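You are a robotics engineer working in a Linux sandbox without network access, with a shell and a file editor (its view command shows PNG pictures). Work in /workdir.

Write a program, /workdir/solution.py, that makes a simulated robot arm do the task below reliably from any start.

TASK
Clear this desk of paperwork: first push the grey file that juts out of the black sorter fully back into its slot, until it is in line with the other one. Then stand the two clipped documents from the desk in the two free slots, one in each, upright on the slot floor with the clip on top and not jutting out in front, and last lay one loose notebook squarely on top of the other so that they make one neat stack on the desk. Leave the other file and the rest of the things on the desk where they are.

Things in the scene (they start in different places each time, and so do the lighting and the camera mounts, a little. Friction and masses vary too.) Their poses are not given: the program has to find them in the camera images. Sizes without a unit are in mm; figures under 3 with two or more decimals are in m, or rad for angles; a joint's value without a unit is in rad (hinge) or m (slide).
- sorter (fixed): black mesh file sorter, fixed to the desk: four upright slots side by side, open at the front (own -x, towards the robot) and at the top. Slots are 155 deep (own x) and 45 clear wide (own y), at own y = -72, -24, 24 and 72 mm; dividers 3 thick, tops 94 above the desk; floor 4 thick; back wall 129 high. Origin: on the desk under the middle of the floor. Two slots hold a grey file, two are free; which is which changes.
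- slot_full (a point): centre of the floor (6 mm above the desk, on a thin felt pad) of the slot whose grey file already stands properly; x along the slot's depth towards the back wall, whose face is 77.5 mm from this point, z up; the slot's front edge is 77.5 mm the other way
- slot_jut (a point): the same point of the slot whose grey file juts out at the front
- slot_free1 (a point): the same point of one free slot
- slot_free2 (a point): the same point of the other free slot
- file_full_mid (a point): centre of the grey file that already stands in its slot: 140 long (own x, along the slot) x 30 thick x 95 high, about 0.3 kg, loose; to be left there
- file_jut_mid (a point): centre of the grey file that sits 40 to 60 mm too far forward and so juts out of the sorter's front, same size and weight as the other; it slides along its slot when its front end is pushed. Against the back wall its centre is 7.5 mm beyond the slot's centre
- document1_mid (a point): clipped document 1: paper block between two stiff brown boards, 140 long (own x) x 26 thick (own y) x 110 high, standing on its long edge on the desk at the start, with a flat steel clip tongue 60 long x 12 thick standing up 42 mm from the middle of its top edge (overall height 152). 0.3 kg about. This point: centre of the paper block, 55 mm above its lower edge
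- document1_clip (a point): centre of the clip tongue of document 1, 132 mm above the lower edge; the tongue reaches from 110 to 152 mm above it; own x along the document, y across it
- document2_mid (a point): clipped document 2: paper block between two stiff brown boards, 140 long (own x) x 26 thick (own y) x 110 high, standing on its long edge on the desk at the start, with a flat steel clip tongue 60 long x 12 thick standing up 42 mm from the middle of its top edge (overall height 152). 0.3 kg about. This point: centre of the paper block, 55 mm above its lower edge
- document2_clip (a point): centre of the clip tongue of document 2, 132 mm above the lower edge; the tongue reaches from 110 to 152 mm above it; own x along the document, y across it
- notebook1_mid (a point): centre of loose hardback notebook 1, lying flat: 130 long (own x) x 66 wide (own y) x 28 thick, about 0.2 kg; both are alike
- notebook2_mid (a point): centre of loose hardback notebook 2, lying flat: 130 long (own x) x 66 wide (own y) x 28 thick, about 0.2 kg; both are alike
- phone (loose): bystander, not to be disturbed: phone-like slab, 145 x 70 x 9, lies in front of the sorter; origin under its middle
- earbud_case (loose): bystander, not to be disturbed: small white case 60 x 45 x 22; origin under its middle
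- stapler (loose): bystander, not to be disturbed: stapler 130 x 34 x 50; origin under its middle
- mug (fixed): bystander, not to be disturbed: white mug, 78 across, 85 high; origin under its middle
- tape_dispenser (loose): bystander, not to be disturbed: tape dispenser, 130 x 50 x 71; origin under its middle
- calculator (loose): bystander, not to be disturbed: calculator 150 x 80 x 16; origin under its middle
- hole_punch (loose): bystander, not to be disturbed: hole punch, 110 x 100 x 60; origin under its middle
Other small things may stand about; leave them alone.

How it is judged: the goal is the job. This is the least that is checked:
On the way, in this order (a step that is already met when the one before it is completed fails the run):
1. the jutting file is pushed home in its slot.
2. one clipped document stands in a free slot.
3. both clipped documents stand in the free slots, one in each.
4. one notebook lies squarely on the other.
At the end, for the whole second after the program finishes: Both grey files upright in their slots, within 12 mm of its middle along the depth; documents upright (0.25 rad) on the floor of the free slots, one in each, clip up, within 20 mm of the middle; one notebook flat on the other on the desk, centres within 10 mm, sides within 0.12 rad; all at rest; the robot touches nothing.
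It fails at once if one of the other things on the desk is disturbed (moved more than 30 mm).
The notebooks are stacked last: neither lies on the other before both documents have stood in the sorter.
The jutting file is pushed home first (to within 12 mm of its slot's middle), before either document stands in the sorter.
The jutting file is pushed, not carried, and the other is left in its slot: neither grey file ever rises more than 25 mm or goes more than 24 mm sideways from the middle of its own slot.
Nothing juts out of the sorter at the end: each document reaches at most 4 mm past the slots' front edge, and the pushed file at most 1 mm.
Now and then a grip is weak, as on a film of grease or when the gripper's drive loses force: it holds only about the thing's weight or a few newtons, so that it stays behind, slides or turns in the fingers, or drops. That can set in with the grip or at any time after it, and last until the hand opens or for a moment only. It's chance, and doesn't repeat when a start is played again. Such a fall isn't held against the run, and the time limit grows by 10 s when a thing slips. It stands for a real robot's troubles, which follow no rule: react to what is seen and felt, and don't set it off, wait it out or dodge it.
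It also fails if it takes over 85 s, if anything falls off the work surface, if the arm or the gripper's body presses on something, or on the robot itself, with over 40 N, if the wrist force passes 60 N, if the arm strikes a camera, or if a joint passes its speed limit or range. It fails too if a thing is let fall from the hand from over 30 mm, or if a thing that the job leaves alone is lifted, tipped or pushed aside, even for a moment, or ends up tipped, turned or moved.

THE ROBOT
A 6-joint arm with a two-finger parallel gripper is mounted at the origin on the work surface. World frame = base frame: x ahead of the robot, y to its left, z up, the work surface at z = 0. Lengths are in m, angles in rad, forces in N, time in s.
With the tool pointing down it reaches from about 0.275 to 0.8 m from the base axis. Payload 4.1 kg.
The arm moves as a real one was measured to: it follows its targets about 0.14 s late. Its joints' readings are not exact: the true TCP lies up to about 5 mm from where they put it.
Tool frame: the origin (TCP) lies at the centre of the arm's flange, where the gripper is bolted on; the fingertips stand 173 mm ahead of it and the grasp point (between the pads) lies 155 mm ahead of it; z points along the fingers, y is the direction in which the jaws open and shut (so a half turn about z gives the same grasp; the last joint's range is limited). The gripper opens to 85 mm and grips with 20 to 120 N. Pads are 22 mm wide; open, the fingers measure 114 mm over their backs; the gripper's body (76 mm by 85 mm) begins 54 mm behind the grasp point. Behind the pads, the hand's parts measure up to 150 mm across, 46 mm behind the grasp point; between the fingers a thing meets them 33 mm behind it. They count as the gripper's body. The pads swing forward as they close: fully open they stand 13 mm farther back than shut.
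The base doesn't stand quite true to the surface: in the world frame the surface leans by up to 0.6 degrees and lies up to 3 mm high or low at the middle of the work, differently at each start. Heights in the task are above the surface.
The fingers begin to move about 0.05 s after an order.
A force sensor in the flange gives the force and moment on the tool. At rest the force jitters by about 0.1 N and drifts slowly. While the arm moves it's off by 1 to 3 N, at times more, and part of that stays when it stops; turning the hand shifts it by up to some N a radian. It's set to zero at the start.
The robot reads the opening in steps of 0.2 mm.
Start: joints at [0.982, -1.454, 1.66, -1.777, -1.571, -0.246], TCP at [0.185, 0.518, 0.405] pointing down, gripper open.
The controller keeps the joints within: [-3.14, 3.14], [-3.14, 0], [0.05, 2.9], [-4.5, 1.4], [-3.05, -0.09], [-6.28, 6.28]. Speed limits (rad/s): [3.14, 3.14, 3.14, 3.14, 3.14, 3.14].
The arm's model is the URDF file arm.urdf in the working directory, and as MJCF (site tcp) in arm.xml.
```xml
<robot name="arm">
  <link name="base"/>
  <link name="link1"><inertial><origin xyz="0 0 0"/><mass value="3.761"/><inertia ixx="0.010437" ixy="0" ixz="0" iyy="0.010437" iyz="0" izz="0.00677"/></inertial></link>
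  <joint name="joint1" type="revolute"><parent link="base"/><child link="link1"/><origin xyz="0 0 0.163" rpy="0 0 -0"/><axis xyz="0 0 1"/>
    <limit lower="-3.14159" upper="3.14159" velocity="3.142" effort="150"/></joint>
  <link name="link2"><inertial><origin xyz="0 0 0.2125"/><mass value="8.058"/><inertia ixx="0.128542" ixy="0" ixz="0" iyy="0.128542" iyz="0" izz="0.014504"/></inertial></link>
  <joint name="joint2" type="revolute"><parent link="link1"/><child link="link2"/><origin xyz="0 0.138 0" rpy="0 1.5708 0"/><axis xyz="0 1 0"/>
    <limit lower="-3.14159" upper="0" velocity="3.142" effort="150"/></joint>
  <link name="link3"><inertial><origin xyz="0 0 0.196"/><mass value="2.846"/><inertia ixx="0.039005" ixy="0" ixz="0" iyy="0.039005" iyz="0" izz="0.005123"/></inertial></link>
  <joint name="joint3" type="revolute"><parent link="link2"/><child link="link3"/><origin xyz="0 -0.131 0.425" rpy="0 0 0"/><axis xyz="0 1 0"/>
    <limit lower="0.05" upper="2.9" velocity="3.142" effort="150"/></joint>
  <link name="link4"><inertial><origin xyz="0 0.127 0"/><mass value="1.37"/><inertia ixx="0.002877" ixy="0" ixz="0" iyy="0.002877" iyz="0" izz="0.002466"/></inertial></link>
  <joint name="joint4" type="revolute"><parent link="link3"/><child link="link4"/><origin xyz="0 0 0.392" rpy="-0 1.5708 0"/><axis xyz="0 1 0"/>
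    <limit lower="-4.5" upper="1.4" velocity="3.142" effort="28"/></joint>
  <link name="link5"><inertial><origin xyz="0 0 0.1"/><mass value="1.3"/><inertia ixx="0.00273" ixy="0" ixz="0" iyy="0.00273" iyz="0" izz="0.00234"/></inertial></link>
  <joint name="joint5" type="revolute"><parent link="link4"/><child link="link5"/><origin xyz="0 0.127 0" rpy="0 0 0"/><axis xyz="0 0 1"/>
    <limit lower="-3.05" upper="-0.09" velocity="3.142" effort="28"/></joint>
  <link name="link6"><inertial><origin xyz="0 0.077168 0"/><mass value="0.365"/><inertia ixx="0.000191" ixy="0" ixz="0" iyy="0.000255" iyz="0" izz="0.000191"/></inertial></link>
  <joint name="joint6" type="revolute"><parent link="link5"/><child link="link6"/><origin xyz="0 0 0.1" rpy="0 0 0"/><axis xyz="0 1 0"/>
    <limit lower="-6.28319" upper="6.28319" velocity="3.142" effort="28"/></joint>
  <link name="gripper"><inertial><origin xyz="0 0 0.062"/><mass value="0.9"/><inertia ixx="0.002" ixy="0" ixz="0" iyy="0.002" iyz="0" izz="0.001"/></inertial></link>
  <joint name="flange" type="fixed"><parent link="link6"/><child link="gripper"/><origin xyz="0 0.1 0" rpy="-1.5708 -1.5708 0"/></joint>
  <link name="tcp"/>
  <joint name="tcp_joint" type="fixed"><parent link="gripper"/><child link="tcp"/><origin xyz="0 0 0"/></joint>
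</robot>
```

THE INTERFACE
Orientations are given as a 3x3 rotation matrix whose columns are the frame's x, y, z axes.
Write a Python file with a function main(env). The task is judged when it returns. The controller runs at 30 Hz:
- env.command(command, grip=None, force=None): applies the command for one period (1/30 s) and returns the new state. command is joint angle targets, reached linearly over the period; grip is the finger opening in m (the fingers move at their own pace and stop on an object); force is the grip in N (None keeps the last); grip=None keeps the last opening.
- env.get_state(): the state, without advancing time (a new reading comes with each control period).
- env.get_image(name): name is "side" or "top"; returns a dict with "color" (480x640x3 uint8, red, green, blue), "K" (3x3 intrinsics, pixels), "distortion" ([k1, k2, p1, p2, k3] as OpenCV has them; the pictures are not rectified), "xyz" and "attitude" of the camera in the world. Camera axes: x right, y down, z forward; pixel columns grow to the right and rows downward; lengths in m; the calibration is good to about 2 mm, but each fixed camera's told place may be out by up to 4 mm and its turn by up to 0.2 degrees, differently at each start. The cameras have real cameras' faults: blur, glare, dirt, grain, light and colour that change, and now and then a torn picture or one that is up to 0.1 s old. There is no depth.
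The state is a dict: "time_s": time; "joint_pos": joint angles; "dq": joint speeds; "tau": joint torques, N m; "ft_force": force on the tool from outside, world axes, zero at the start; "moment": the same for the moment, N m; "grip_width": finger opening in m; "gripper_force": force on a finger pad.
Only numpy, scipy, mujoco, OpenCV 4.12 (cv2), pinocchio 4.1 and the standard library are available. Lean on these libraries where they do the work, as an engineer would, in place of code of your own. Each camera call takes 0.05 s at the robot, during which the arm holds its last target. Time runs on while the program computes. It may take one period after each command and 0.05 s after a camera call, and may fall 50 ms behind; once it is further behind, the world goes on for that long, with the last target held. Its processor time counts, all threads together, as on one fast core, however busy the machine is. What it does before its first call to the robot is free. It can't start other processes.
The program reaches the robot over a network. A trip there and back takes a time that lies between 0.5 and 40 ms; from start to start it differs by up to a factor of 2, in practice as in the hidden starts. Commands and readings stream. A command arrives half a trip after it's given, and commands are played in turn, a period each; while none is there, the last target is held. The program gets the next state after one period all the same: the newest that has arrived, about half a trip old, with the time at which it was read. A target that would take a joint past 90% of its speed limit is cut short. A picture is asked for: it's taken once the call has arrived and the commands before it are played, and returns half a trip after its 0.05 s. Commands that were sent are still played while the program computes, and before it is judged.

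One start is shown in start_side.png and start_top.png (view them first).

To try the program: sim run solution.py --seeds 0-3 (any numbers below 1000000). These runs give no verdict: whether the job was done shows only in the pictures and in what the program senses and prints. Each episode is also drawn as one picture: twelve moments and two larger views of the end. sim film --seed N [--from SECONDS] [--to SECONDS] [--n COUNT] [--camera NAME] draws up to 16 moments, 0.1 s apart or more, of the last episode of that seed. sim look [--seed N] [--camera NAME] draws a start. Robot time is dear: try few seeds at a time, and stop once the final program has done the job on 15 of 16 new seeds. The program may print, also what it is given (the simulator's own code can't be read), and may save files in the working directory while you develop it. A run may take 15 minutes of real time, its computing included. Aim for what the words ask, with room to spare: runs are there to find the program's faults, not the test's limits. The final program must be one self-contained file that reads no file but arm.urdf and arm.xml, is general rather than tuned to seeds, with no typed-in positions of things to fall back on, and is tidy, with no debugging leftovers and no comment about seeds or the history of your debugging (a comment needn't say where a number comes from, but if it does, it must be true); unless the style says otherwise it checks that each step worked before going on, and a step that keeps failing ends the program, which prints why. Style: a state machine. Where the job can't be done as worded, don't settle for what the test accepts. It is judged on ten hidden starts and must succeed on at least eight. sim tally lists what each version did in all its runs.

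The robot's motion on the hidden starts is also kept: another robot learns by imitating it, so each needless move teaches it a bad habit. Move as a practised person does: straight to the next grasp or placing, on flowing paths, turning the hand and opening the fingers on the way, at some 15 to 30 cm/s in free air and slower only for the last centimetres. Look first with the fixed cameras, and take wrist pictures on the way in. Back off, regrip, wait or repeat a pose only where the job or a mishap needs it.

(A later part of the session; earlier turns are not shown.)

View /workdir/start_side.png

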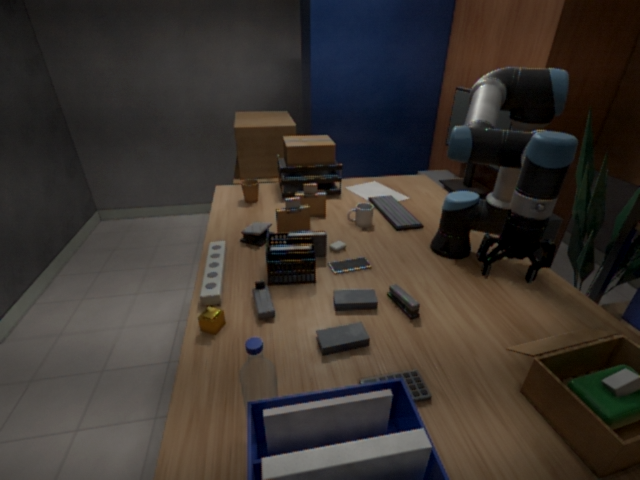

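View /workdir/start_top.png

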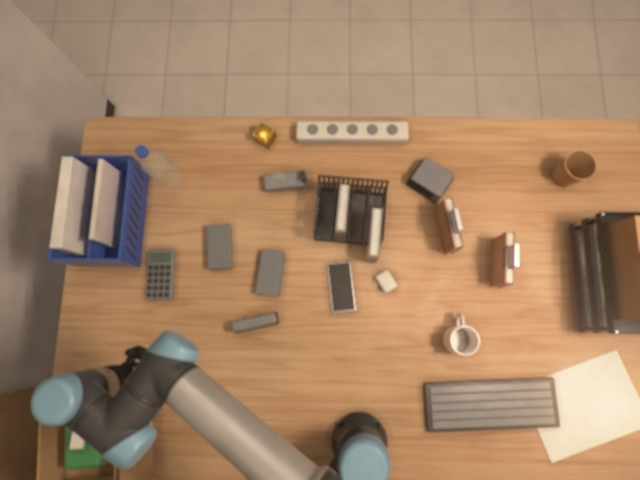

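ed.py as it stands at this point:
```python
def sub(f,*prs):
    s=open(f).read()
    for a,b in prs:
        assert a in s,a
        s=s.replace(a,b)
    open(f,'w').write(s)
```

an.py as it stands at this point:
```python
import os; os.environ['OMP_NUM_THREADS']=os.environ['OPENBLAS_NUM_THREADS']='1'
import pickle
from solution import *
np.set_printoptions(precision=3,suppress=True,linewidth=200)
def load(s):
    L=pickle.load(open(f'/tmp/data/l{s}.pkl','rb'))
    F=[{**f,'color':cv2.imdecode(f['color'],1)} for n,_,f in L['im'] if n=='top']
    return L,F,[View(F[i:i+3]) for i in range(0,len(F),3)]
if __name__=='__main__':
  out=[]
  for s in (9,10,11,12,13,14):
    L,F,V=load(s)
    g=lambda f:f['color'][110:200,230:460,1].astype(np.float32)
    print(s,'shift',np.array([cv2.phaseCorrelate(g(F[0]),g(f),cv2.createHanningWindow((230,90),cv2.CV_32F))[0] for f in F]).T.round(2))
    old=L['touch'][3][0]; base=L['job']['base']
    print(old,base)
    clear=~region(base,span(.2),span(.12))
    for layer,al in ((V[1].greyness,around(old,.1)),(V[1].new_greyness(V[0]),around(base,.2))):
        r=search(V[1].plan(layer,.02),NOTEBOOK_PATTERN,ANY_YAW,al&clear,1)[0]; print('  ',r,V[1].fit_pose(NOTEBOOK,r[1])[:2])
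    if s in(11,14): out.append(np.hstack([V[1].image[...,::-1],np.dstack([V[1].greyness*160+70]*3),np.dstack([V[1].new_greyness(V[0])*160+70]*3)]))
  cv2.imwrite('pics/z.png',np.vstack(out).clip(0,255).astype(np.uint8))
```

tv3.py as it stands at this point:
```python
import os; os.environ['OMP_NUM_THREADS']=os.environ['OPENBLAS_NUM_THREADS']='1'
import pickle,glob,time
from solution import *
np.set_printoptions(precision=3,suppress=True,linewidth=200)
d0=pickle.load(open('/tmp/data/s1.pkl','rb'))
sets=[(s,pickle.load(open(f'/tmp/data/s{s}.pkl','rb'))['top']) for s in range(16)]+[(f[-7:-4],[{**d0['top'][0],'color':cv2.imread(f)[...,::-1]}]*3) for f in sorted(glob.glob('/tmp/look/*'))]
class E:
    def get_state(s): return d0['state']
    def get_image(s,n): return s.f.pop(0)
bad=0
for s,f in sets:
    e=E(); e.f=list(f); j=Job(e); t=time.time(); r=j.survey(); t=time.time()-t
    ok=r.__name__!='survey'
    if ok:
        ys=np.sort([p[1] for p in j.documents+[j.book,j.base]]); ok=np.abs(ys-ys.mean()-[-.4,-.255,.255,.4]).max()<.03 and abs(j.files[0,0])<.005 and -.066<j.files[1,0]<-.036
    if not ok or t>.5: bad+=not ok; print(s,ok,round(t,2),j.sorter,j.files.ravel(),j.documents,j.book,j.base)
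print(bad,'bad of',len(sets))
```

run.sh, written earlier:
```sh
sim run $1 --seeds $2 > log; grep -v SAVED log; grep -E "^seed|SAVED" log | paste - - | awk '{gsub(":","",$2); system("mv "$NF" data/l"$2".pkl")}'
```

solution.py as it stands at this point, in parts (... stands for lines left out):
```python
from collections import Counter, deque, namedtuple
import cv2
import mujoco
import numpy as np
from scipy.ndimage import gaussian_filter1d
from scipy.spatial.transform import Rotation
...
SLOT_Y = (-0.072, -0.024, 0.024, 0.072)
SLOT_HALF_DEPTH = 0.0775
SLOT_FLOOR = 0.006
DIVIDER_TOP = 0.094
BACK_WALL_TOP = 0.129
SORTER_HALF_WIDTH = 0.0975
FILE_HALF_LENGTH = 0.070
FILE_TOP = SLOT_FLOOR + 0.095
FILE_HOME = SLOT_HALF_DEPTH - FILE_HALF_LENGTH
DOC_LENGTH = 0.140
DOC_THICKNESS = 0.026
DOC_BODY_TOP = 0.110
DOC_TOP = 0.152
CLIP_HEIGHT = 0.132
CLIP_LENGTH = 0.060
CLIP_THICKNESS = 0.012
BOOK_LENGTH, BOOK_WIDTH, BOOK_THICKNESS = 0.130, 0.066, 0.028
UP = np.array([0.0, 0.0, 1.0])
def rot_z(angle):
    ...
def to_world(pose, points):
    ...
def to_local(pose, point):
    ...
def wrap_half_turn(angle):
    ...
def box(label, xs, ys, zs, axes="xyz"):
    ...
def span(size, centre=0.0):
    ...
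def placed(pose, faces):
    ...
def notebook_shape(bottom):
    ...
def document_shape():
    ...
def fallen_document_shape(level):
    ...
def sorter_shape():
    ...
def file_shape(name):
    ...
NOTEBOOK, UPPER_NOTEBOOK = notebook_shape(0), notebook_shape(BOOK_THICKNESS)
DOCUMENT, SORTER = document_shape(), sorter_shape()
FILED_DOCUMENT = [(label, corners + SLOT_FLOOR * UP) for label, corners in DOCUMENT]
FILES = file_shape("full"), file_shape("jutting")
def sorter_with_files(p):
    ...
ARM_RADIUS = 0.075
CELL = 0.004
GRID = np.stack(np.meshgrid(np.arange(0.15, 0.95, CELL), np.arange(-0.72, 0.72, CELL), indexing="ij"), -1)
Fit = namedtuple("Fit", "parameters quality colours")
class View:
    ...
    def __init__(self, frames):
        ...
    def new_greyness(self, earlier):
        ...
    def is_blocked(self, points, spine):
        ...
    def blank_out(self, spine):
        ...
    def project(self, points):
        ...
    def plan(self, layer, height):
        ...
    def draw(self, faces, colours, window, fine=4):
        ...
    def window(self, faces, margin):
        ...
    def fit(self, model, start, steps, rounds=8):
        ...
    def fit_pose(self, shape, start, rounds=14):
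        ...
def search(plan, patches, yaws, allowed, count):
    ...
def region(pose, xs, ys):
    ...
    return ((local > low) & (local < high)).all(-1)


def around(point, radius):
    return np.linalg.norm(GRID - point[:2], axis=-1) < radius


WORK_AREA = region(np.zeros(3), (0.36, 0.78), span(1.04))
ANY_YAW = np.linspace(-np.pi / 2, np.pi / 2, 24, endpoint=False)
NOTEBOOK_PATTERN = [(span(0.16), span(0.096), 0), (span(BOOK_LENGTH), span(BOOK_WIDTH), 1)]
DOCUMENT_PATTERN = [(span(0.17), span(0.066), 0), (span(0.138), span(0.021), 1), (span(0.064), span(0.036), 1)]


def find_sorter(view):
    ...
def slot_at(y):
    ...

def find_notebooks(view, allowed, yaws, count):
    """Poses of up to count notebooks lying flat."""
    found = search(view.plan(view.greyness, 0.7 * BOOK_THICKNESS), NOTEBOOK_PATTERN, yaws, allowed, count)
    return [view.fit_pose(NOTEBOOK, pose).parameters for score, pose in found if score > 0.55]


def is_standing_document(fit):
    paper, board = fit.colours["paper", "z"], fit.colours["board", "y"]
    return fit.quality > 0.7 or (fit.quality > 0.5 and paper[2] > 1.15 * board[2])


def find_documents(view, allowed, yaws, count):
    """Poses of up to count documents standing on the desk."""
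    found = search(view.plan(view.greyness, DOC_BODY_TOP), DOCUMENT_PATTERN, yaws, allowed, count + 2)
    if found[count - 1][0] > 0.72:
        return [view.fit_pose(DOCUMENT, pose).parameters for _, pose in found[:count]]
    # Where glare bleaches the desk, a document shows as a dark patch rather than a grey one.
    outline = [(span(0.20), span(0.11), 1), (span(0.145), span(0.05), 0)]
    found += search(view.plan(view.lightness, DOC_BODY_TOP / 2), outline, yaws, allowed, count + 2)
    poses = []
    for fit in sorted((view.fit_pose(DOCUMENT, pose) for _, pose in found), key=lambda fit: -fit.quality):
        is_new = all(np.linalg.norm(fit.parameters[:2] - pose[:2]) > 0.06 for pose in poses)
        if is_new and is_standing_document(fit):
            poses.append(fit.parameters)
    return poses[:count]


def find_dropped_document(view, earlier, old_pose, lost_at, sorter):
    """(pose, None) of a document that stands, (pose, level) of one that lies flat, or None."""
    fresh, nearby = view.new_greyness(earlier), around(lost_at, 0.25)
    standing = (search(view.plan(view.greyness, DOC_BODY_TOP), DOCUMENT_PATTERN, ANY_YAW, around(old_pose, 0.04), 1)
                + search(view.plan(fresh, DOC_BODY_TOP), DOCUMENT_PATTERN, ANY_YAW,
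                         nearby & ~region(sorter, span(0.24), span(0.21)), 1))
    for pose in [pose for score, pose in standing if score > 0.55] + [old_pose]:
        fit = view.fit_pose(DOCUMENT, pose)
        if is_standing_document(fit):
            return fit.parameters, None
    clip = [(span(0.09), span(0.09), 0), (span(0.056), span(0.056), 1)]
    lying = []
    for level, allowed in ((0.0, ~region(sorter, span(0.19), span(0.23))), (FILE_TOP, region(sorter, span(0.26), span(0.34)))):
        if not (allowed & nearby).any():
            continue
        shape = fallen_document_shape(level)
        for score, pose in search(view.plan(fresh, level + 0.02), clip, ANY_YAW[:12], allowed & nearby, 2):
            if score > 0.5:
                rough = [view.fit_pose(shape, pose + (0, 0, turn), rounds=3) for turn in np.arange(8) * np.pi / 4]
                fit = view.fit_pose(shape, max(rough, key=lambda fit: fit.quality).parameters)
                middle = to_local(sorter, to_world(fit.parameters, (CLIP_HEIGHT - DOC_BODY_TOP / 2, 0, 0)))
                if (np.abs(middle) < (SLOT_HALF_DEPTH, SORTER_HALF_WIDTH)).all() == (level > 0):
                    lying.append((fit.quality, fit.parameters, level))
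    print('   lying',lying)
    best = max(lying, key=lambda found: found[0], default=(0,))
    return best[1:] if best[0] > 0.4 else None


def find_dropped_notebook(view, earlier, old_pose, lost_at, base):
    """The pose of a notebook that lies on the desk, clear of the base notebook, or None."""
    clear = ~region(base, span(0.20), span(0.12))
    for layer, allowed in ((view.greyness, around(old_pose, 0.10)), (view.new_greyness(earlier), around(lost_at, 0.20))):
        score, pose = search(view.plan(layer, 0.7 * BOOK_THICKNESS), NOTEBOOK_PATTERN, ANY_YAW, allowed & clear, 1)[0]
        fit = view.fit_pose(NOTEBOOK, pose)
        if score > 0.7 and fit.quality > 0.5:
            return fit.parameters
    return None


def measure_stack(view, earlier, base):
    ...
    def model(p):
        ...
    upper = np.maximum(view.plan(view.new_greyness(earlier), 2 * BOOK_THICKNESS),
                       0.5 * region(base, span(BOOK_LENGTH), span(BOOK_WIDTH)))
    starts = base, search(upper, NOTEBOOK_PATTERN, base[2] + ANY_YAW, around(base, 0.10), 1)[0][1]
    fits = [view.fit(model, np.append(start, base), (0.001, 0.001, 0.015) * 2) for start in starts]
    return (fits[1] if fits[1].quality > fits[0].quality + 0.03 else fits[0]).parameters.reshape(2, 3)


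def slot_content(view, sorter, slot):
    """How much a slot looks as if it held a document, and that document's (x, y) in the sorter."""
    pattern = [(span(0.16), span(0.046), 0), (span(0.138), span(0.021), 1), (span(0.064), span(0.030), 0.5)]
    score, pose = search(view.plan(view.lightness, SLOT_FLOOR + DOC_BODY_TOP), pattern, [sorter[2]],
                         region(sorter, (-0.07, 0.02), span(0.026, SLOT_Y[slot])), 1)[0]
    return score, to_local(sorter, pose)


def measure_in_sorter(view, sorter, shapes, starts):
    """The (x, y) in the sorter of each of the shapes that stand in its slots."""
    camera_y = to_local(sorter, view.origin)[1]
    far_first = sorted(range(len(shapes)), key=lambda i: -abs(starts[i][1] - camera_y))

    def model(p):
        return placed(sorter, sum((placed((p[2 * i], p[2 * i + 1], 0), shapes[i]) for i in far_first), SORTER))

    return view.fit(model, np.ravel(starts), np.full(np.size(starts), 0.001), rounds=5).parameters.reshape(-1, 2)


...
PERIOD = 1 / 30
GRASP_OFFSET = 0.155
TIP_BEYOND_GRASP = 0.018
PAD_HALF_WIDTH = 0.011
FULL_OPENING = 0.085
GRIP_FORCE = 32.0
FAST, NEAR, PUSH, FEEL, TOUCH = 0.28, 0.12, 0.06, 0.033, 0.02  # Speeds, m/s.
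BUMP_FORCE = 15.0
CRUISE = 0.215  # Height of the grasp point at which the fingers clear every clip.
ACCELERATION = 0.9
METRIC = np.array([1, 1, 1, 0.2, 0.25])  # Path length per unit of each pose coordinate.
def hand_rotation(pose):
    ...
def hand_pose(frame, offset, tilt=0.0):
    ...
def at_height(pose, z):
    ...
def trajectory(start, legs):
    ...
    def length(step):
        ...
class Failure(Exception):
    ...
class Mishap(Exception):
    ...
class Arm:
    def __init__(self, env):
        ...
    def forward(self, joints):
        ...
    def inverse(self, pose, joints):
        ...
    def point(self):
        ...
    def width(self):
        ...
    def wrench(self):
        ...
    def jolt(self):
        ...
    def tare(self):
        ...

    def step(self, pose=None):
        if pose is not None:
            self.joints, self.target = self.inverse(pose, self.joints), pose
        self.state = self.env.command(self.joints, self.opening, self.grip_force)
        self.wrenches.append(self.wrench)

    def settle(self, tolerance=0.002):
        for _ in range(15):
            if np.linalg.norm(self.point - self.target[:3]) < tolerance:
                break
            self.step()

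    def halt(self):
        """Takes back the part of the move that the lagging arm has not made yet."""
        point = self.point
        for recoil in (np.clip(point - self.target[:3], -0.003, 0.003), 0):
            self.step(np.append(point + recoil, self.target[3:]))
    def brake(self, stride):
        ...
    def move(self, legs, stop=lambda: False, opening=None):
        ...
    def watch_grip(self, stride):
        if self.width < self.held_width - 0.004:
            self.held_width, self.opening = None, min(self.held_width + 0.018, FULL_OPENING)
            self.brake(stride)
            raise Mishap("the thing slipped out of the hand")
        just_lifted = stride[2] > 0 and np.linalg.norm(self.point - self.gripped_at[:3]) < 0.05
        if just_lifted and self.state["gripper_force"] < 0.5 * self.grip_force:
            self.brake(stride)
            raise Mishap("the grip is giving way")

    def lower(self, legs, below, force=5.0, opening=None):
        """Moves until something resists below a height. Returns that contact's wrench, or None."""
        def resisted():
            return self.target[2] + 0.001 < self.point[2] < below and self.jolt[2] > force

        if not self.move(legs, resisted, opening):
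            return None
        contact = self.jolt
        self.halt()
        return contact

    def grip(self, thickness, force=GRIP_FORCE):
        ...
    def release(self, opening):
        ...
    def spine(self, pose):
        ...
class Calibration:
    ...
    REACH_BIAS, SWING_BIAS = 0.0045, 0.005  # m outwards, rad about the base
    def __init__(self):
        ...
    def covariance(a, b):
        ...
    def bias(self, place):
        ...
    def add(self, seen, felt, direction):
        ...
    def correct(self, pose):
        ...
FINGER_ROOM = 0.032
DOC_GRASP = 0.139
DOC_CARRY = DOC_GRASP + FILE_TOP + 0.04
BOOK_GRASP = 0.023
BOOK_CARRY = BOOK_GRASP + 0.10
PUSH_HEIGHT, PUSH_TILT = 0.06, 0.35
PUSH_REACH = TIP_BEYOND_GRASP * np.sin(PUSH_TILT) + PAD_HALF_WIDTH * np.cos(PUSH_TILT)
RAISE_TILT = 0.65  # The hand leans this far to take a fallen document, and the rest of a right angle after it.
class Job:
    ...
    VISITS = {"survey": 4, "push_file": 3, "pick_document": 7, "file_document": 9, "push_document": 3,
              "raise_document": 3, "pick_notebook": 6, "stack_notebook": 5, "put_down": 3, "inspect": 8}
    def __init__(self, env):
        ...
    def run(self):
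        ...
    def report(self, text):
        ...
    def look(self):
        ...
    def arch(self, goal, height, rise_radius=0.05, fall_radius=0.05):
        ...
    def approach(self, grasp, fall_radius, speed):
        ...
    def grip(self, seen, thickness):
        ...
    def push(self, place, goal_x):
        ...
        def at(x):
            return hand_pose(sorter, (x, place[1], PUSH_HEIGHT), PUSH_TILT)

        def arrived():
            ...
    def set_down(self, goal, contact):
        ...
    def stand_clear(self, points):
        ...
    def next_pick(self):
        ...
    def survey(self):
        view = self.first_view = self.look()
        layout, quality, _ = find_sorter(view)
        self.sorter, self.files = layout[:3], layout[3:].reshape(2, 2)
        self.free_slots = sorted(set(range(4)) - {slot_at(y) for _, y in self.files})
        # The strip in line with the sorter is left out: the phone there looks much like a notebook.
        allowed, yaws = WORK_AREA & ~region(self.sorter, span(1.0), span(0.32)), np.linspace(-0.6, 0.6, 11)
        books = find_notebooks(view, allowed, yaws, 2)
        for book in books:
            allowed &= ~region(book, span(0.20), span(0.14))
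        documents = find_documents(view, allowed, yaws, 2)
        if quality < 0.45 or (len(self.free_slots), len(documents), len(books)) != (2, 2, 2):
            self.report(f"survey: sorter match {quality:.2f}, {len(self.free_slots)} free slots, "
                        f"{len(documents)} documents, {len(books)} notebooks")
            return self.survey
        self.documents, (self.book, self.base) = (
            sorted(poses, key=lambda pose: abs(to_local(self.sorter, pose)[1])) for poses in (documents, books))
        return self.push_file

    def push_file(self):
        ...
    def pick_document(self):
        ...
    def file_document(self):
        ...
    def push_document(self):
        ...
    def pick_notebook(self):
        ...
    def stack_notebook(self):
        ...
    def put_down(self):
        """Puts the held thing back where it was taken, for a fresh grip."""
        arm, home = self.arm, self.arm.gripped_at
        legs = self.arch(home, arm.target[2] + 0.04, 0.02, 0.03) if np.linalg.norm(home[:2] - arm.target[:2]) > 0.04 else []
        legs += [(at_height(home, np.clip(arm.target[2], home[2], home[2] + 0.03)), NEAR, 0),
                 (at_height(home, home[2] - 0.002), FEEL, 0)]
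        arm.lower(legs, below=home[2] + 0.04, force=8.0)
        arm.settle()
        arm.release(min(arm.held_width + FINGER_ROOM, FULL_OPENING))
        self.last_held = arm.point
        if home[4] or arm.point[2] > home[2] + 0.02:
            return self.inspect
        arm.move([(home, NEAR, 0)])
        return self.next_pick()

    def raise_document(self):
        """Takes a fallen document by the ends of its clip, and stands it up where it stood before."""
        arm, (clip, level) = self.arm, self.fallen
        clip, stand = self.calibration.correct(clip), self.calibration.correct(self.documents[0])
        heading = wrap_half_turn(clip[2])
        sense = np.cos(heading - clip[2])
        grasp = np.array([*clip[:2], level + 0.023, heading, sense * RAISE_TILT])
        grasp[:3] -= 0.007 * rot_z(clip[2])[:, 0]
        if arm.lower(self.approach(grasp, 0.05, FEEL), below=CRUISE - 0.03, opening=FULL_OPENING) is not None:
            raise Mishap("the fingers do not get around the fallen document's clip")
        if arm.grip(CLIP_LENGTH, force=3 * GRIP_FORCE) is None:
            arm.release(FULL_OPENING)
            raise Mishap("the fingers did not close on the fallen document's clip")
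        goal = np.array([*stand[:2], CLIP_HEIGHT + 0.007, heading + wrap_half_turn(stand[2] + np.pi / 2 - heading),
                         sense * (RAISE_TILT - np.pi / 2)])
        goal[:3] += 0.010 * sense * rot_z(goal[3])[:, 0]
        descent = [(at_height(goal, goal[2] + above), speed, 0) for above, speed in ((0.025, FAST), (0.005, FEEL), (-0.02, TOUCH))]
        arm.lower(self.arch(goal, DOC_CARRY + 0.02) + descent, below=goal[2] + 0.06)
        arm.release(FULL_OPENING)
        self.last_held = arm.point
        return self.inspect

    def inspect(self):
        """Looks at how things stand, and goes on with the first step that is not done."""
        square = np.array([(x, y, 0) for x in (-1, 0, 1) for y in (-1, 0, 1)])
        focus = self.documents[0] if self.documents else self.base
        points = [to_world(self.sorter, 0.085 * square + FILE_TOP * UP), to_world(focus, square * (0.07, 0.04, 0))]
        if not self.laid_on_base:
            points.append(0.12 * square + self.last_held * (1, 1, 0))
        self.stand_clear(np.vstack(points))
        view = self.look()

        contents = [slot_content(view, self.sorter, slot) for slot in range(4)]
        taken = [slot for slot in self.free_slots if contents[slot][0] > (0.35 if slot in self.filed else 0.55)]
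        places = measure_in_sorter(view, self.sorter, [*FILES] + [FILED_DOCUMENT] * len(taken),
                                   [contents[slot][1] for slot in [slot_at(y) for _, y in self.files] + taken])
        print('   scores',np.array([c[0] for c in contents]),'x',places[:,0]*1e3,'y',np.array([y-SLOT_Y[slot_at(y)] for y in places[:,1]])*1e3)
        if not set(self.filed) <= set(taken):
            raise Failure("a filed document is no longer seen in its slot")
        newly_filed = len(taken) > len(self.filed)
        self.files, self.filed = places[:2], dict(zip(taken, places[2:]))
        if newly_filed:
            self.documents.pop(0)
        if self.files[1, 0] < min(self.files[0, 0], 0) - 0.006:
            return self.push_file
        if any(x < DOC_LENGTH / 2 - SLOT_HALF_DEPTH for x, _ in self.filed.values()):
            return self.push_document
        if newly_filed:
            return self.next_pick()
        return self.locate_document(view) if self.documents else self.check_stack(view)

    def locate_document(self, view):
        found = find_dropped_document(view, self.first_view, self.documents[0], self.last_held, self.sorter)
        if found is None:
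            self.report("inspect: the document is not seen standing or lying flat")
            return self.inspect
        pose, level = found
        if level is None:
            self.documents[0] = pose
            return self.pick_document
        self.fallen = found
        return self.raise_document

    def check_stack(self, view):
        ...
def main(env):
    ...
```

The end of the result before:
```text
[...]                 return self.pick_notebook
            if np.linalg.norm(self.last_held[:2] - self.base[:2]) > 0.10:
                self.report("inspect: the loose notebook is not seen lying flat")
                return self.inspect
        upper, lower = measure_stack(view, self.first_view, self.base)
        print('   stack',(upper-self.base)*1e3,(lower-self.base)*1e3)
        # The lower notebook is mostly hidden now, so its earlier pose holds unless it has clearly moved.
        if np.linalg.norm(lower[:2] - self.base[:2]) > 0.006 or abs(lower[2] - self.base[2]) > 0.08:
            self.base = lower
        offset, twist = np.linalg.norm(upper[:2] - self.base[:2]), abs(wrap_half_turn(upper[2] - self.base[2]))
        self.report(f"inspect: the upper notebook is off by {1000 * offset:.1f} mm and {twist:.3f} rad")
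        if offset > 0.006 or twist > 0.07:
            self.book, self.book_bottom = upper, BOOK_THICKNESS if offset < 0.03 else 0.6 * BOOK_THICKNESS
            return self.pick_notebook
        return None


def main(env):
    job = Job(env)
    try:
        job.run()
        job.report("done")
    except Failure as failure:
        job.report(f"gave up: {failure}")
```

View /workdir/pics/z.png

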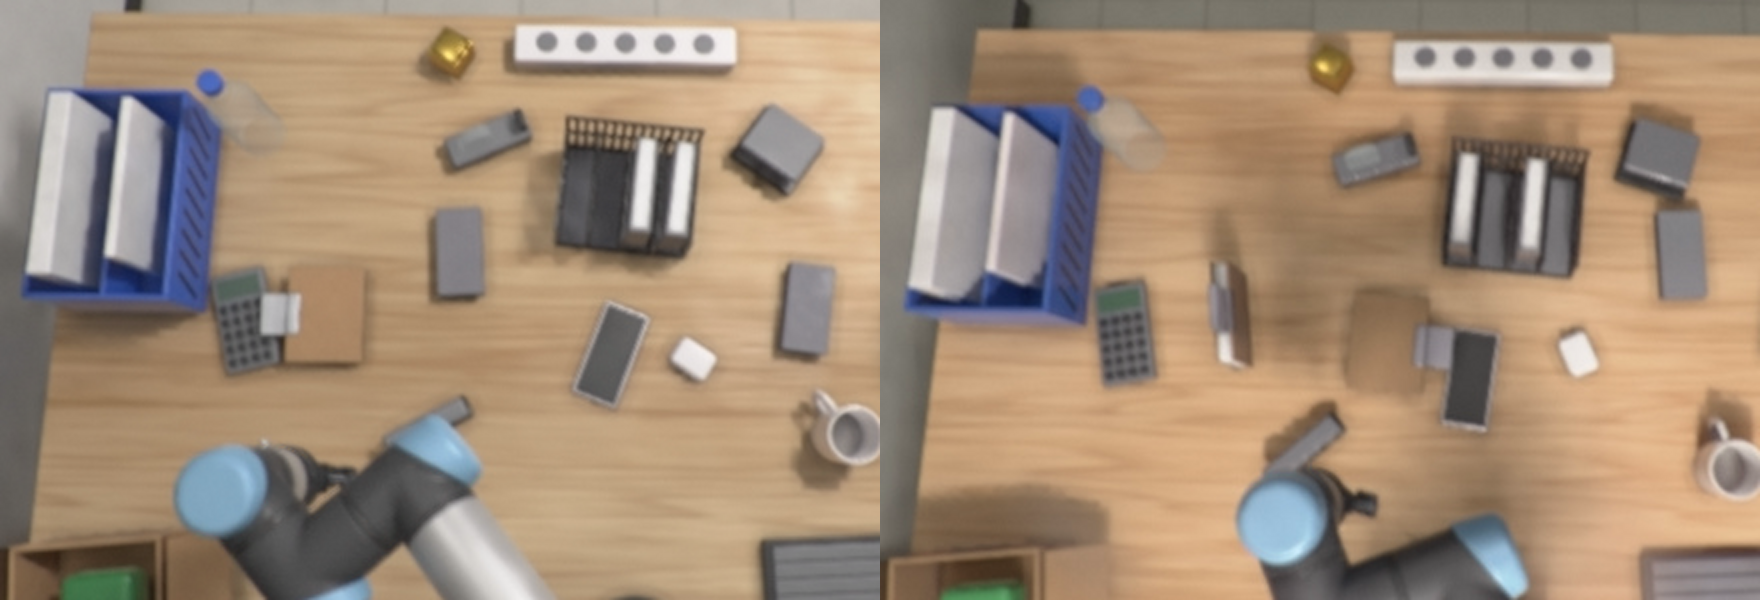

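```bash
cd /workdir; python3 - <<'E'
from ed import sub
def cut(f,a,b,new):
    s=open(f).read(); i=s.index(a); j=s.index(b,i) if b else len(s); open(f,'w').write(s[:i]+new+s[j:])
cut('vis.py','def slot_content','def measure_in_sorter','''def find_paper_edge(view, sorter, slot):
    """The (x, y) in the sorter where a slot looks most like the top of a document or file."""
    pattern = [(span(0.16), span(0.046), 0), (span(0.138), span(0.021), 1), (span(0.064), span(0.030), 0.5)]
    _, pose = search(view.plan(view.lightness, SLOT_FLOOR + DOC_BODY_TOP), pattern, [sorter[2]],
                     region(sorter, (-0.07, 0.02), span(0.026, SLOT_Y[slot])), 1)[0]
    return to_local(sorter, pose)


def paper_lightness(view, sorter, place):
    """Lightness where the paper shows, on either side of the clip, of a document at (x, y) in the sorter."""
    ends = region(sorter, span(0.124, place[0]), span(0.010, place[1])) & ~region(sorter, span(0.084, place[0]), span(1))
    return np.median(view.plan(view.lightness, SLOT_FLOOR + DOC_BODY_TOP)[ends])


''')
cut('job.py','        contents = [slot_content','        if not set(self.filed)','''        edges = [find_paper_edge(view, self.sorter, slot) for slot in range(4)]
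        file_slots = [slot_at(y) for _, y in self.files]
        white = min(paper_lightness(view, self.sorter, edges[slot]) for slot in file_slots)
        taken = []
        for slot in self.free_slots:
            empty, now = (paper_lightness(v, self.sorter, edges[slot]) for v in (self.first_view, view))
            print('   slot',slot,round((now-empty)/(white-empty),2))
            if now - empty > (0.15 if slot in self.filed else 0.4) * (white - empty):
                taken.append(slot)
        places = measure_in_sorter(view, self.sorter, [*FILES] + [FILED_DOCUMENT] * len(taken),
                                   [edges[slot] for slot in file_slots + taken])
        print('   x',places[:,0]*1e3,'y',np.array([y-SLOT_Y[slot_at(y)] for y in places[:,1]])*1e3)
''')
sub('job.py',('''        clip, stand = self.calibration.correct(clip)''','''        hand, wrist = to_world(clip, [(-0.06, 0, 0), (-0.20, 0, 0)])
        is_by_sorter = level == 0 and (np.abs(to_local(self.sorter, hand)) < 0.14).all()
        is_by_document = any(np.linalg.norm(pose[:2] - hand[:2]) < 0.10 for pose in self.documents[1:])
        if is_by_sorter or is_by_document or abs(wrist[1]) > WORK_HALF_WIDTH:
            raise Failure("a document has fallen where the hand has no room to take it by the clip")
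        clip, stand = self.calibration.correct(clip)'''),("0.12 * square","0.14 * square"),("arm.target[2] + 0.04, 0.02, 0.03)","arm.target[2] + 0.02, 0.01, 0.03)"))
sub('vis.py',("WORK_AREA = region(np.zeros(3), (0.36, 0.78), span(1.04))","WORK_HALF_WIDTH = 0.52\nWORK_AREA = region(np.zeros(3), (0.36, 0.78), span(2 * WORK_HALF_WIDTH))"))
sub('arm.py',("np.linalg.norm(self.point - self.gripped_at[:3]) < 0.05","np.linalg.norm(self.point[:2] - self.gripped_at[:2]) < 0.005"))
E
cat > inj2.py <<'E'

_st=Arm.step
seen=set()
def step(self,pose=None):
    _st(self,pose)
    if self.held_width and self.point[2]>self.gripped_at[2]+.012 and (k:=self.held_width>.03) not in seen:
        seen.add(k); self.state={**self.state,'gripper_force':5.}
Arm.step=step
E
cat vis.py arm.py job.py > solution.py; (cat solution.py; echo "SIDE=-1"; cat inj.py logw.py) > dev.py; bash run.sh dev.py 4 | grep -v "  set"; cat solution.py inj2.py logw.py > dev.py;  bash run.sh dev.py 14
```

```text
seed 4: ran (59.97 s, 2.46 s of it while the program computed)
  peaks (forces smoothed over 0.04 s; joint_speed as a share of its limit): {'wrist_N': 24.49, 'joint_speed': 0.54}
  printed:
      9.4 s  file_document: INJECTED topple
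       slot 0 0.02
       slot 2 0.07
       x [-0.2998 -0.836 ] y [-2.3431 -1.798 ]
     14.5 s  pick_document: the fingers did not close on the thing
       slot 0 0.03
       slot 2 0.05
       x [-0.2384 -0.5883] y [-2.3425 -1.8205]
       lying [(np.float64(0.6958647180743379), array([0.4412, 0.1106, 1.4802]), 0.0), (np.float64(0.6072604429728459), array([0.3888, 0.0568, 4.5759]), 0.0)]
       slot 0 0.03
       slot 2 0.03
       x [-0.1873 -0.6563] y [-2.3253 -1.8467]
     49.4 s  stack_notebook: INJECTED notebook loss
       slot 0 0.91
       slot 2 1.16
       x [ 0.3917 -1.2034 -1.914  -1.4659] y [-2.975  -1.5497 -0.485  -0.8845]
       slot 0 0.89
       slot 2 1.06
       x [ 1.4572 -0.6938 -1.4251 -2.8357] y [-3.0367 -1.627  -0.7697 -0.8392]
       stack [-0.3252 -0.3616 -0.0384] [-0.6514 -1.4486  1.6223]
     58.1 s  inspect: the upper notebook is off by 0.5 mm and 0.000 rad
     58.1 s  done
    survey@0 push_file@0 pick_document@133 file_document@222 inspect@259 pick_document@305 inspect@396 raise_document@439 inspect@696 pick_document@751 file_document@834 pick_document@976 file_document@1086 pick_notebook@1233 stack_notebook@1336 inspect@1389 pick_notebook@1436 stack_notebook@1519 inspect@1603
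    touch [(0.09, 2.5), (0.25, 0.8), (0.25, 0.6), (0.41, 0.3), (-0.25, 2.0), (-0.25, 0.4)]
    pad-force dips []
seed 4 drawn, picture: /workdir/pics/film_37_4.png
1 run
seed 14: ran (36.73 s, 0.79 s of it while the program computed)
  peaks (forces smoothed over 0.04 s; joint_speed as a share of its limit): {'wrist_N': 35.85, 'joint_speed': 0.31}
  printed:
      9.3 s  file_document: the grip is giving way
       set -1.2 [-4.0085  0.6728 16.0318  0.1499  1.1824  0.0003]
       set -0.9 [-3.7436  1.342  16.0891  0.2043  1.1671 -0.0204]
     28.5 s  stack_notebook: the grip is giving way
       set -0.2 [-2.604  -2.4082 16.5472 -0.502   1.0227 -0.0015]
       slot 1 1.02
       slot 2 1.1
       x [1.8293 1.7547 0.5343 0.2987] y [-3.7005 -6.7892  0.6846  0.5182]
       stack [ 1.5777  0.4896 -8.9441] [ -1.473    0.8742 -17.1354]
     34.9 s  inspect: the upper notebook is off by 1.7 mm and 0.009 rad
     34.9 s  done
    survey@0 push_file@0 pick_document@137 file_document@242 put_down@256 pick_document@293 file_document@320 pick_document@454 file_document@561 pick_notebook@709 stack_notebook@817 put_down@831 pick_notebook@879 stack_notebook@898 inspect@975
    touch [(0.07, 1.8), (-0.25, -2.1), (-0.25, -2.2), (-0.4, -1.7), (0.25, -3.3), (0.25, -3.1)]
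    pad-force dips []
seed 14 drawn, picture: /workdir/pics/film_38_14.png
1 run
```

```bash
cd /workdir; python3 - <<'E'
from an import *
import solution, dump
L,F,V=load(4); J=L['job']
o=solution.is_standing_document
def f(fit): print(fit[0],fit[1],fit.colours['paper','z'],fit.colours['board','y']); return o(fit)
solution.is_standing_document=f
old=np.array([.451,.253,-.059])
print(search(V[1].plan(V[1].new_greyness(V[0]),.11),DOCUMENT_PATTERN,ANY_YAW,around(old,.25),2))
print(find_dropped_document(V[1],V[0],old,np.array([.45,.19,.14]),J['sorter']))
L,F,V=load(14); fz=np.array([s['ft_force'][2] for s in L['st']]); i=fz.argmax(); print(i)
for s in L['st'][i-26:i+10:2]: dump.row(s)
E
sim film --seed 4 --from 18 --to 26.5 --n 12
```

```bash
cd /workdir; cp $(ls -t pics/part* | head -1) pics/z.png
```

View /workdir/pics/z.png

```text
[(np.float64(0.611985963230265), array([ 0.38,  0.06, -0.26])), (np.float64(0.5809294820677723), array([ 0.31,  0.26, -0.79]))]
[ 0.38  0.06 -0.15] 0.45312171553321 [ 70.39  65.97  63.34] [ 70.54  65.18  41.65]
[ 0.46  0.25 -0.10] 0.7138893855914153 [ 195.97  158.67  121.75] [ 153.09  121.36   91.08]
(array([ 0.46,  0.25, -0.10]), None)
869
28.90 461.7 255.3 28.0|461.6 255.3 33.7 F -0.3 1.3 -1.0 M 0.001 -0.008 -0.005 g 0.0 64.7 35.8
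28.97 461.7 255.3 25.8|461.6 255.3 31.5 F -0.7 1.1 -1.5 M -0.010 -0.013 -0.006 g 0.0 64.7 35.8
29.03 461.7 255.3 23.7|461.6 255.3 29.3 F -0.7 1.2 -1.0 M -0.007 -0.008 -0.003 g 0.0 64.7 35.8
29.10 461.7 255.3 22.1|461.6 255.3 27.1 F -0.8 1.1 -1.2 M 0.005 -0.014 -0.001 g 0.0 64.7 35.8
29.17 461.7 255.3 21.2|461.6 255.3 25.0 F -0.3 0.5 -1.5 M -0.003 -0.012 0.002 g 0.0 64.7 35.8
29.23 461.7 255.3 21.0|461.7 255.3 23.3 F -2.4 -0.2 14.5 M -0.250 0.641 -0.008 g 0.0 64.7 36.9
29.30 461.7 255.3 21.0|462.4 255.5 23.1 F -7.7 -1.4 29.1 M -0.633 1.958 -0.006 g 0.0 64.7 38.3
29.37 461.7 255.3 21.0|462.8 255.6 23.0 F -9.0 -0.9 32.8 M -0.730 2.205 -0.009 g 0.0 64.7 38.5
29.43 461.7 255.3 21.0|462.9 255.6 23.0 F -8.8 -1.2 34.0 M -0.761 2.274 -0.008 g 0.0 64.7 38.6
29.50 461.7 255.3 21.0|462.9 255.7 23.0 F -9.6 -1.4 34.6 M -0.763 2.302 -0.003 g 0.0 64.7 38.6
29.57 461.7 255.3 21.0|462.9 255.7 23.0 F -9.1 -1.5 35.0 M -0.769 2.305 -0.008 g 0.0 64.7 38.6
29.63 461.7 255.3 21.0|463.0 255.7 23.0 F -9.2 -1.6 34.8 M -0.777 2.325 -0.010 g 0.0 64.7 38.6
29.70 461.7 255.3 21.0|462.9 255.7 23.0 F -9.4 -1.4 34.9 M -0.781 2.335 -0.007 g 0.0 64.7 38.6
29.77 461.7 255.3 21.0|462.9 255.7 23.0 F -9.5 -1.4 35.1 M -0.779 2.341 -0.007 g 85.0 64.7 38.6
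29.83 461.7 255.3 21.0|462.3 255.5 22.1 F -0.5 1.3 -0.3 M -0.023 0.028 -0.002 g 85.0 69.2 0.0
29.90 461.7 255.3 21.0|461.8 255.3 21.3 F -0.7 0.1 -0.2 M -0.008 0.004 0.007 g 85.0 78.2 0.0
29.97 461.7 255.3 21.8|461.8 255.3 21.1 F -0.3 0.4 0.3 M -0.004 -0.010 -0.004 g 85.0 84.7 0.0
30.03 461.7 255.3 22.8|461.7 255.3 21.1 F -0.1 0.4 0.2 M 0.001 -0.007 0.009 g 85.0 84.9 0.0
picture: /workdir/pics/part_0_4.png
```

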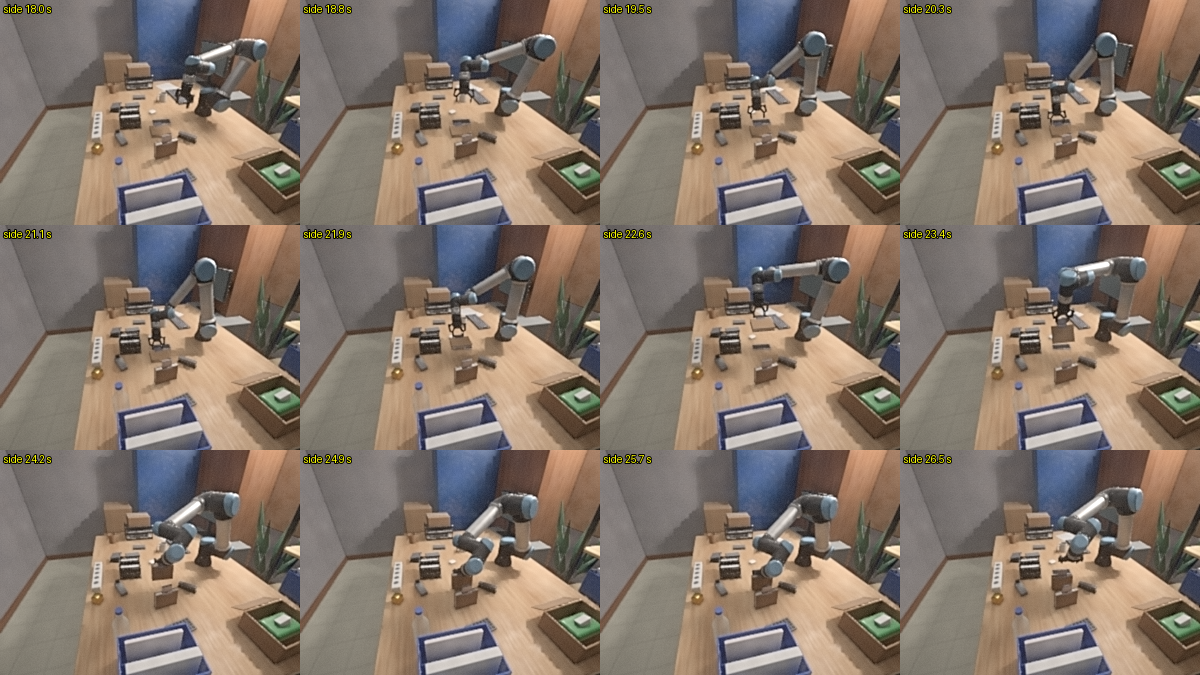

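```bash
cd /workdir; python3 - <<'E'
from ed import sub
import re
def cut(f,a,b,new):
    s=open(f).read(); i=s.index(a); j=s.index(b,i) if b else len(s); open(f,'w').write(s[:i]+new+s[j:])
cut('vis.py','def is_standing_document','def find_documents','''def is_greyer(colour, brown):
    return colour[2] * brown[0] >= 1.12 * brown[2] * colour[0]


def is_standing_document(fit):
    paper, board = fit.colours["paper", "z"], fit.colours["board", "y"]
    return fit.quality > 0.5 and paper[2] > 1.15 * board[2] and is_greyer(paper, board)


''')
cut('vis.py','    if found[count - 1][0] > 0.72','        is_new','''    poses = [view.fit_pose(DOCUMENT, pose).parameters for score, pose in found[:count] if score > SURE_MATCH]
    if len(poses) == count:
        return poses
    # Where glare bleaches the desk, a document shows as a dark patch rather than a grey one.
    outline = [(span(0.20), span(0.11), 1), (span(0.145), span(0.05), 0)]
    doubtful = found[len(poses):] + search(view.plan(view.lightness, DOC_BODY_TOP / 2), outline, yaws, allowed, count + 2)
    for fit in sorted((view.fit_pose(DOCUMENT, pose) for _, pose in doubtful), key=lambda fit: -fit.quality):
''')
sub('vis.py',("ANY_YAW =","SURE_MATCH = 0.7\nANY_YAW ="),("if score > 0.7 and","if score > SURE_MATCH and"),
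('''    for pose in [pose for score, pose in standing if score > 0.55] + [old_pose]:
        fit = view.fit_pose(DOCUMENT, pose)
        if is_standing_document(fit):
            return fit.parameters, None
''','''    for score, pose in standing:
        if score > SURE_MATCH and (fit := view.fit_pose(DOCUMENT, pose)).quality > 0.5:
            return fit.parameters, None
    if is_standing_document(fit := view.fit_pose(DOCUMENT, old_pose)):
        return fit.parameters, None
'''),
('''                if (np.abs(middle) < (SLOT_HALF_DEPTH, SORTER_HALF_WIDTH)).all() == (level > 0):
''','''                is_on_sorter = (np.abs(middle) < (SLOT_HALF_DEPTH, SORTER_HALF_WIDTH)).all()
                if is_on_sorter == (level > 0) and is_greyer(fit.colours["tongue", "z"], fit.colours["board", "z"]):
'''),("best[0] > 0.4 else","best[0] > 0.45 else"))
sub('arm.py',('''    def settle(self, tolerance=0.002):
        for _ in range(15):
            if np.linalg.norm(self.point - self.target[:3]) < tolerance:
                break
            self.step()
''','''    def settle(self, tolerance, stop=lambda: False):
        """Lets the arm catch up with its target. Returns whether stop() came first."""
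        for _ in range(15):
            if np.linalg.norm(self.point - self.target[:3]) < tolerance:
                break
            self.step()
            if stop():
                return True
        return False
'''),("if not self.move(legs, resisted, opening):","if not (self.move(legs, resisted, opening) or self.settle(0.002, resisted)):"))
sub('job.py',(""", NEAR, 0),
                 (at_height(home, home[2] - 0.002), FEEL, 0)]""",", NEAR, 0), (home, FEEL, 0)]"),("        arm.settle()\n",""),
("(x, place[1], PUSH_HEIGHT)","(x, (place[1] + SLOT_Y[slot_at(place[1])]) / 2, PUSH_HEIGHT)"))
cut('job.py','        edges = [find_paper','        if self.files[1, 0] <','''        newly_filed = self.read_sorter(view)
        if newly_filed:
            self.documents.pop(0)
''')
sub('job.py',("        view = self.look()\n\n        newly","        view = self.look()\n        newly"),("    def locate_document",'''    # ---- what an inspection finds

    def read_sorter(self, view):
        """Updates what stands where in the sorter. Returns whether a document has got in unnoticed."""
        edges = [find_paper_edge(view, self.sorter, slot) for slot in range(4)]
        file_slots = [slot_at(y) for _, y in self.files]
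        white = max(paper_lightness(view, self.sorter, edges[slot]) for slot in file_slots)
        taken = []
        for slot in self.free_slots:
            empty, now = (paper_lightness(v, self.sorter, edges[slot]) for v in (self.first_view, view))
            if now - empty > (0.15 if slot in self.filed else 0.45) * (white - empty):
                taken.append(slot)
        if not set(self.filed) <= set(taken):
            raise Failure("a filed document is no longer seen in its slot")
        places = measure_in_sorter(view, self.sorter, [*FILES] + [FILED_DOCUMENT] * len(taken),
                                   [edges[slot] for slot in file_slots + taken])
        depths = (1000 * places[:, 0]).round(1).tolist()
        self.report(f"inspect: files {depths[:2]} and documents {depths[2:]} mm beyond the slots' middle")
        newly_filed = len(taken) > len(self.filed)
        self.files, self.filed = places[:2], dict(zip(taken, places[2:]))
        return newly_filed

    def locate_document'''))
sub('vis.py',('''    return np.median(view.plan(view.lightness, SLOT_FLOOR + DOC_BODY_TOP)[ends])''','''    return np.median(view.plan(view.lightness * np.clip(3 * view.greyness, 0, 1), SLOT_FLOOR + DOC_BODY_TOP)[ends])'''),
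('"""Lightness where the paper shows, on either side of the clip, of a document at (x, y) in the sorter."""','"""Lightness, brown not counted, where the paper of a document at (x, y) in the sorter would show."""'))
for f in('vis.py','job.py'):
    s=open(f).read(); open(f,'w').write(re.sub(r" *print\('   .*\n","",s))
E
cat vis.py arm.py job.py > solution.py; grep -n "print(" solution.py; python3 tv3.py | grep -v True; python3 - <<'E'
from an import *
for s in (4,9,10,11,12,13,14,15):
    L,F,V=load(s); so=L['job']['sorter']
    print(s,[np.array([paper_lightness(v,so,find_paper_edge(V[-1],so,k)) for k in range(4)]) for v in (V[0],V[-1])])
L,F,V=load(4); old=np.array([.451,.253,-.059])
for k in(1,2,3): print(find_dropped_document(V[k],V[0],old,np.array([.45,.19,.14]),L['job']['sorter']))
E
rm pics/*; sim run solution.py --seeds 200-203
```

```text
748:        print(f"{self.arm.state['time_s']:5.1f} s  {text}")
0 bad of 96
4 [array([0.608, 1.603, 0.623, 1.014], dtype=float32), array([1.162, 1.235, 1.27 , 1.459], dtype=float32)]
9 [array([0.442, 1.239, 0.397, 0.866], dtype=float32), array([1.345, 1.255, 1.296, 1.174], dtype=float32)]
10 [array([0.505, 1.483, 0.495, 1.052], dtype=float32), array([1.262, 1.246, 1.273, 1.4  ], dtype=float32)]
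11 [array([0.854, 0.617, 1.11 , 0.714], dtype=float32), array([1.08 , 1.1  , 1.106, 1.097], dtype=float32)]
12 [array([0.907, 1.626, 0.339, 0.369], dtype=float32), array([1.378, 1.465, 1.409, 1.466], dtype=float32)]
13 [array([1.502, 1.039, 0.556, 0.585], dtype=float32), array([1.331, 1.294, 1.215, 1.199], dtype=float32)]
14 [array([1.319, 0.478, 0.508, 1.073], dtype=float32), array([1.304, 1.322, 1.378, 1.4  ], dtype=float32)]
15 [array([0.845, 1.54 , 0.258, 0.576], dtype=float32), array([1.429, 1.506, 0.237, 0.564], dtype=float32)]
(array([0.442, 0.11 , 1.448]), 0.0)
(array([0.441, 0.111, 1.473]), 0.0)
(array([ 0.456,  0.253, -0.093]), None)
seed 200: ran (30.72 s, 0.71 s of it while the program computed)
  peaks (forces smoothed over 0.04 s; joint_speed as a share of its limit): {'wrist_N': 20.36, 'joint_speed': 0.33}
  printed:
     28.9 s  inspect: files [0.3, 2.0] and documents [0.1, 0.1] mm beyond the slots' middle
     28.9 s  inspect: the upper notebook is off by 1.9 mm and 0.017 rad
     28.9 s  done
seed 201: ran (38.24 s, 1.02 s of it while the program computed)
  peaks (forces smoothed over 0.04 s; joint_speed as a share of its limit): {'wrist_N': 24.45, 'joint_speed': 0.31}
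  printed:
     30.9 s  inspect: files [-1.7, -2.6] and documents [-0.7, -0.9] mm beyond the slots' middle
     30.9 s  inspect: the upper notebook is off by 7.1 mm and 0.000 rad
     36.5 s  inspect: files [-2.0, -2.6] and documents [-0.6, -0.7] mm beyond the slots' middle
     36.5 s  inspect: the upper notebook is off by 3.7 mm and 0.003 rad
     36.5 s  done
seed 202: ran (32.88 s, 0.71 s of it while the program computed)
  peaks (forces smoothed over 0.04 s; joint_speed as a share of its limit): {'wrist_N': 28.77, 'joint_speed': 0.32}
  printed:
     31.1 s  inspect: files [2.9, 1.6] and documents [0.4, 0.5] mm beyond the slots' middle
     31.1 s  inspect: the upper notebook is off by 0.4 mm and 0.001 rad
     31.1 s  done
seed 203: ran (31.16 s, 0.72 s of it while the program computed)
  peaks (forces smoothed over 0.04 s; joint_speed as a share of its limit): {'wrist_N': 19.98, 'joint_speed': 0.31}
  printed:
     29.4 s  inspect: files [0.7, 1.4] and documents [-0.8, -0.6] mm beyond the slots' middle
     29.4 s  inspect: the upper notebook is off by 2.7 mm and 0.000 rad
     29.4 s  done
seed 200 drawn, picture: /workdir/pics/film_42_200.png
seed 201 drawn, picture: /workdir/pics/film_42_201.png
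seed 202 drawn, picture: /workdir/pics/film_42_202.png
seed 203 drawn, picture: /workdir/pics/film_42_203.png
4 run
```

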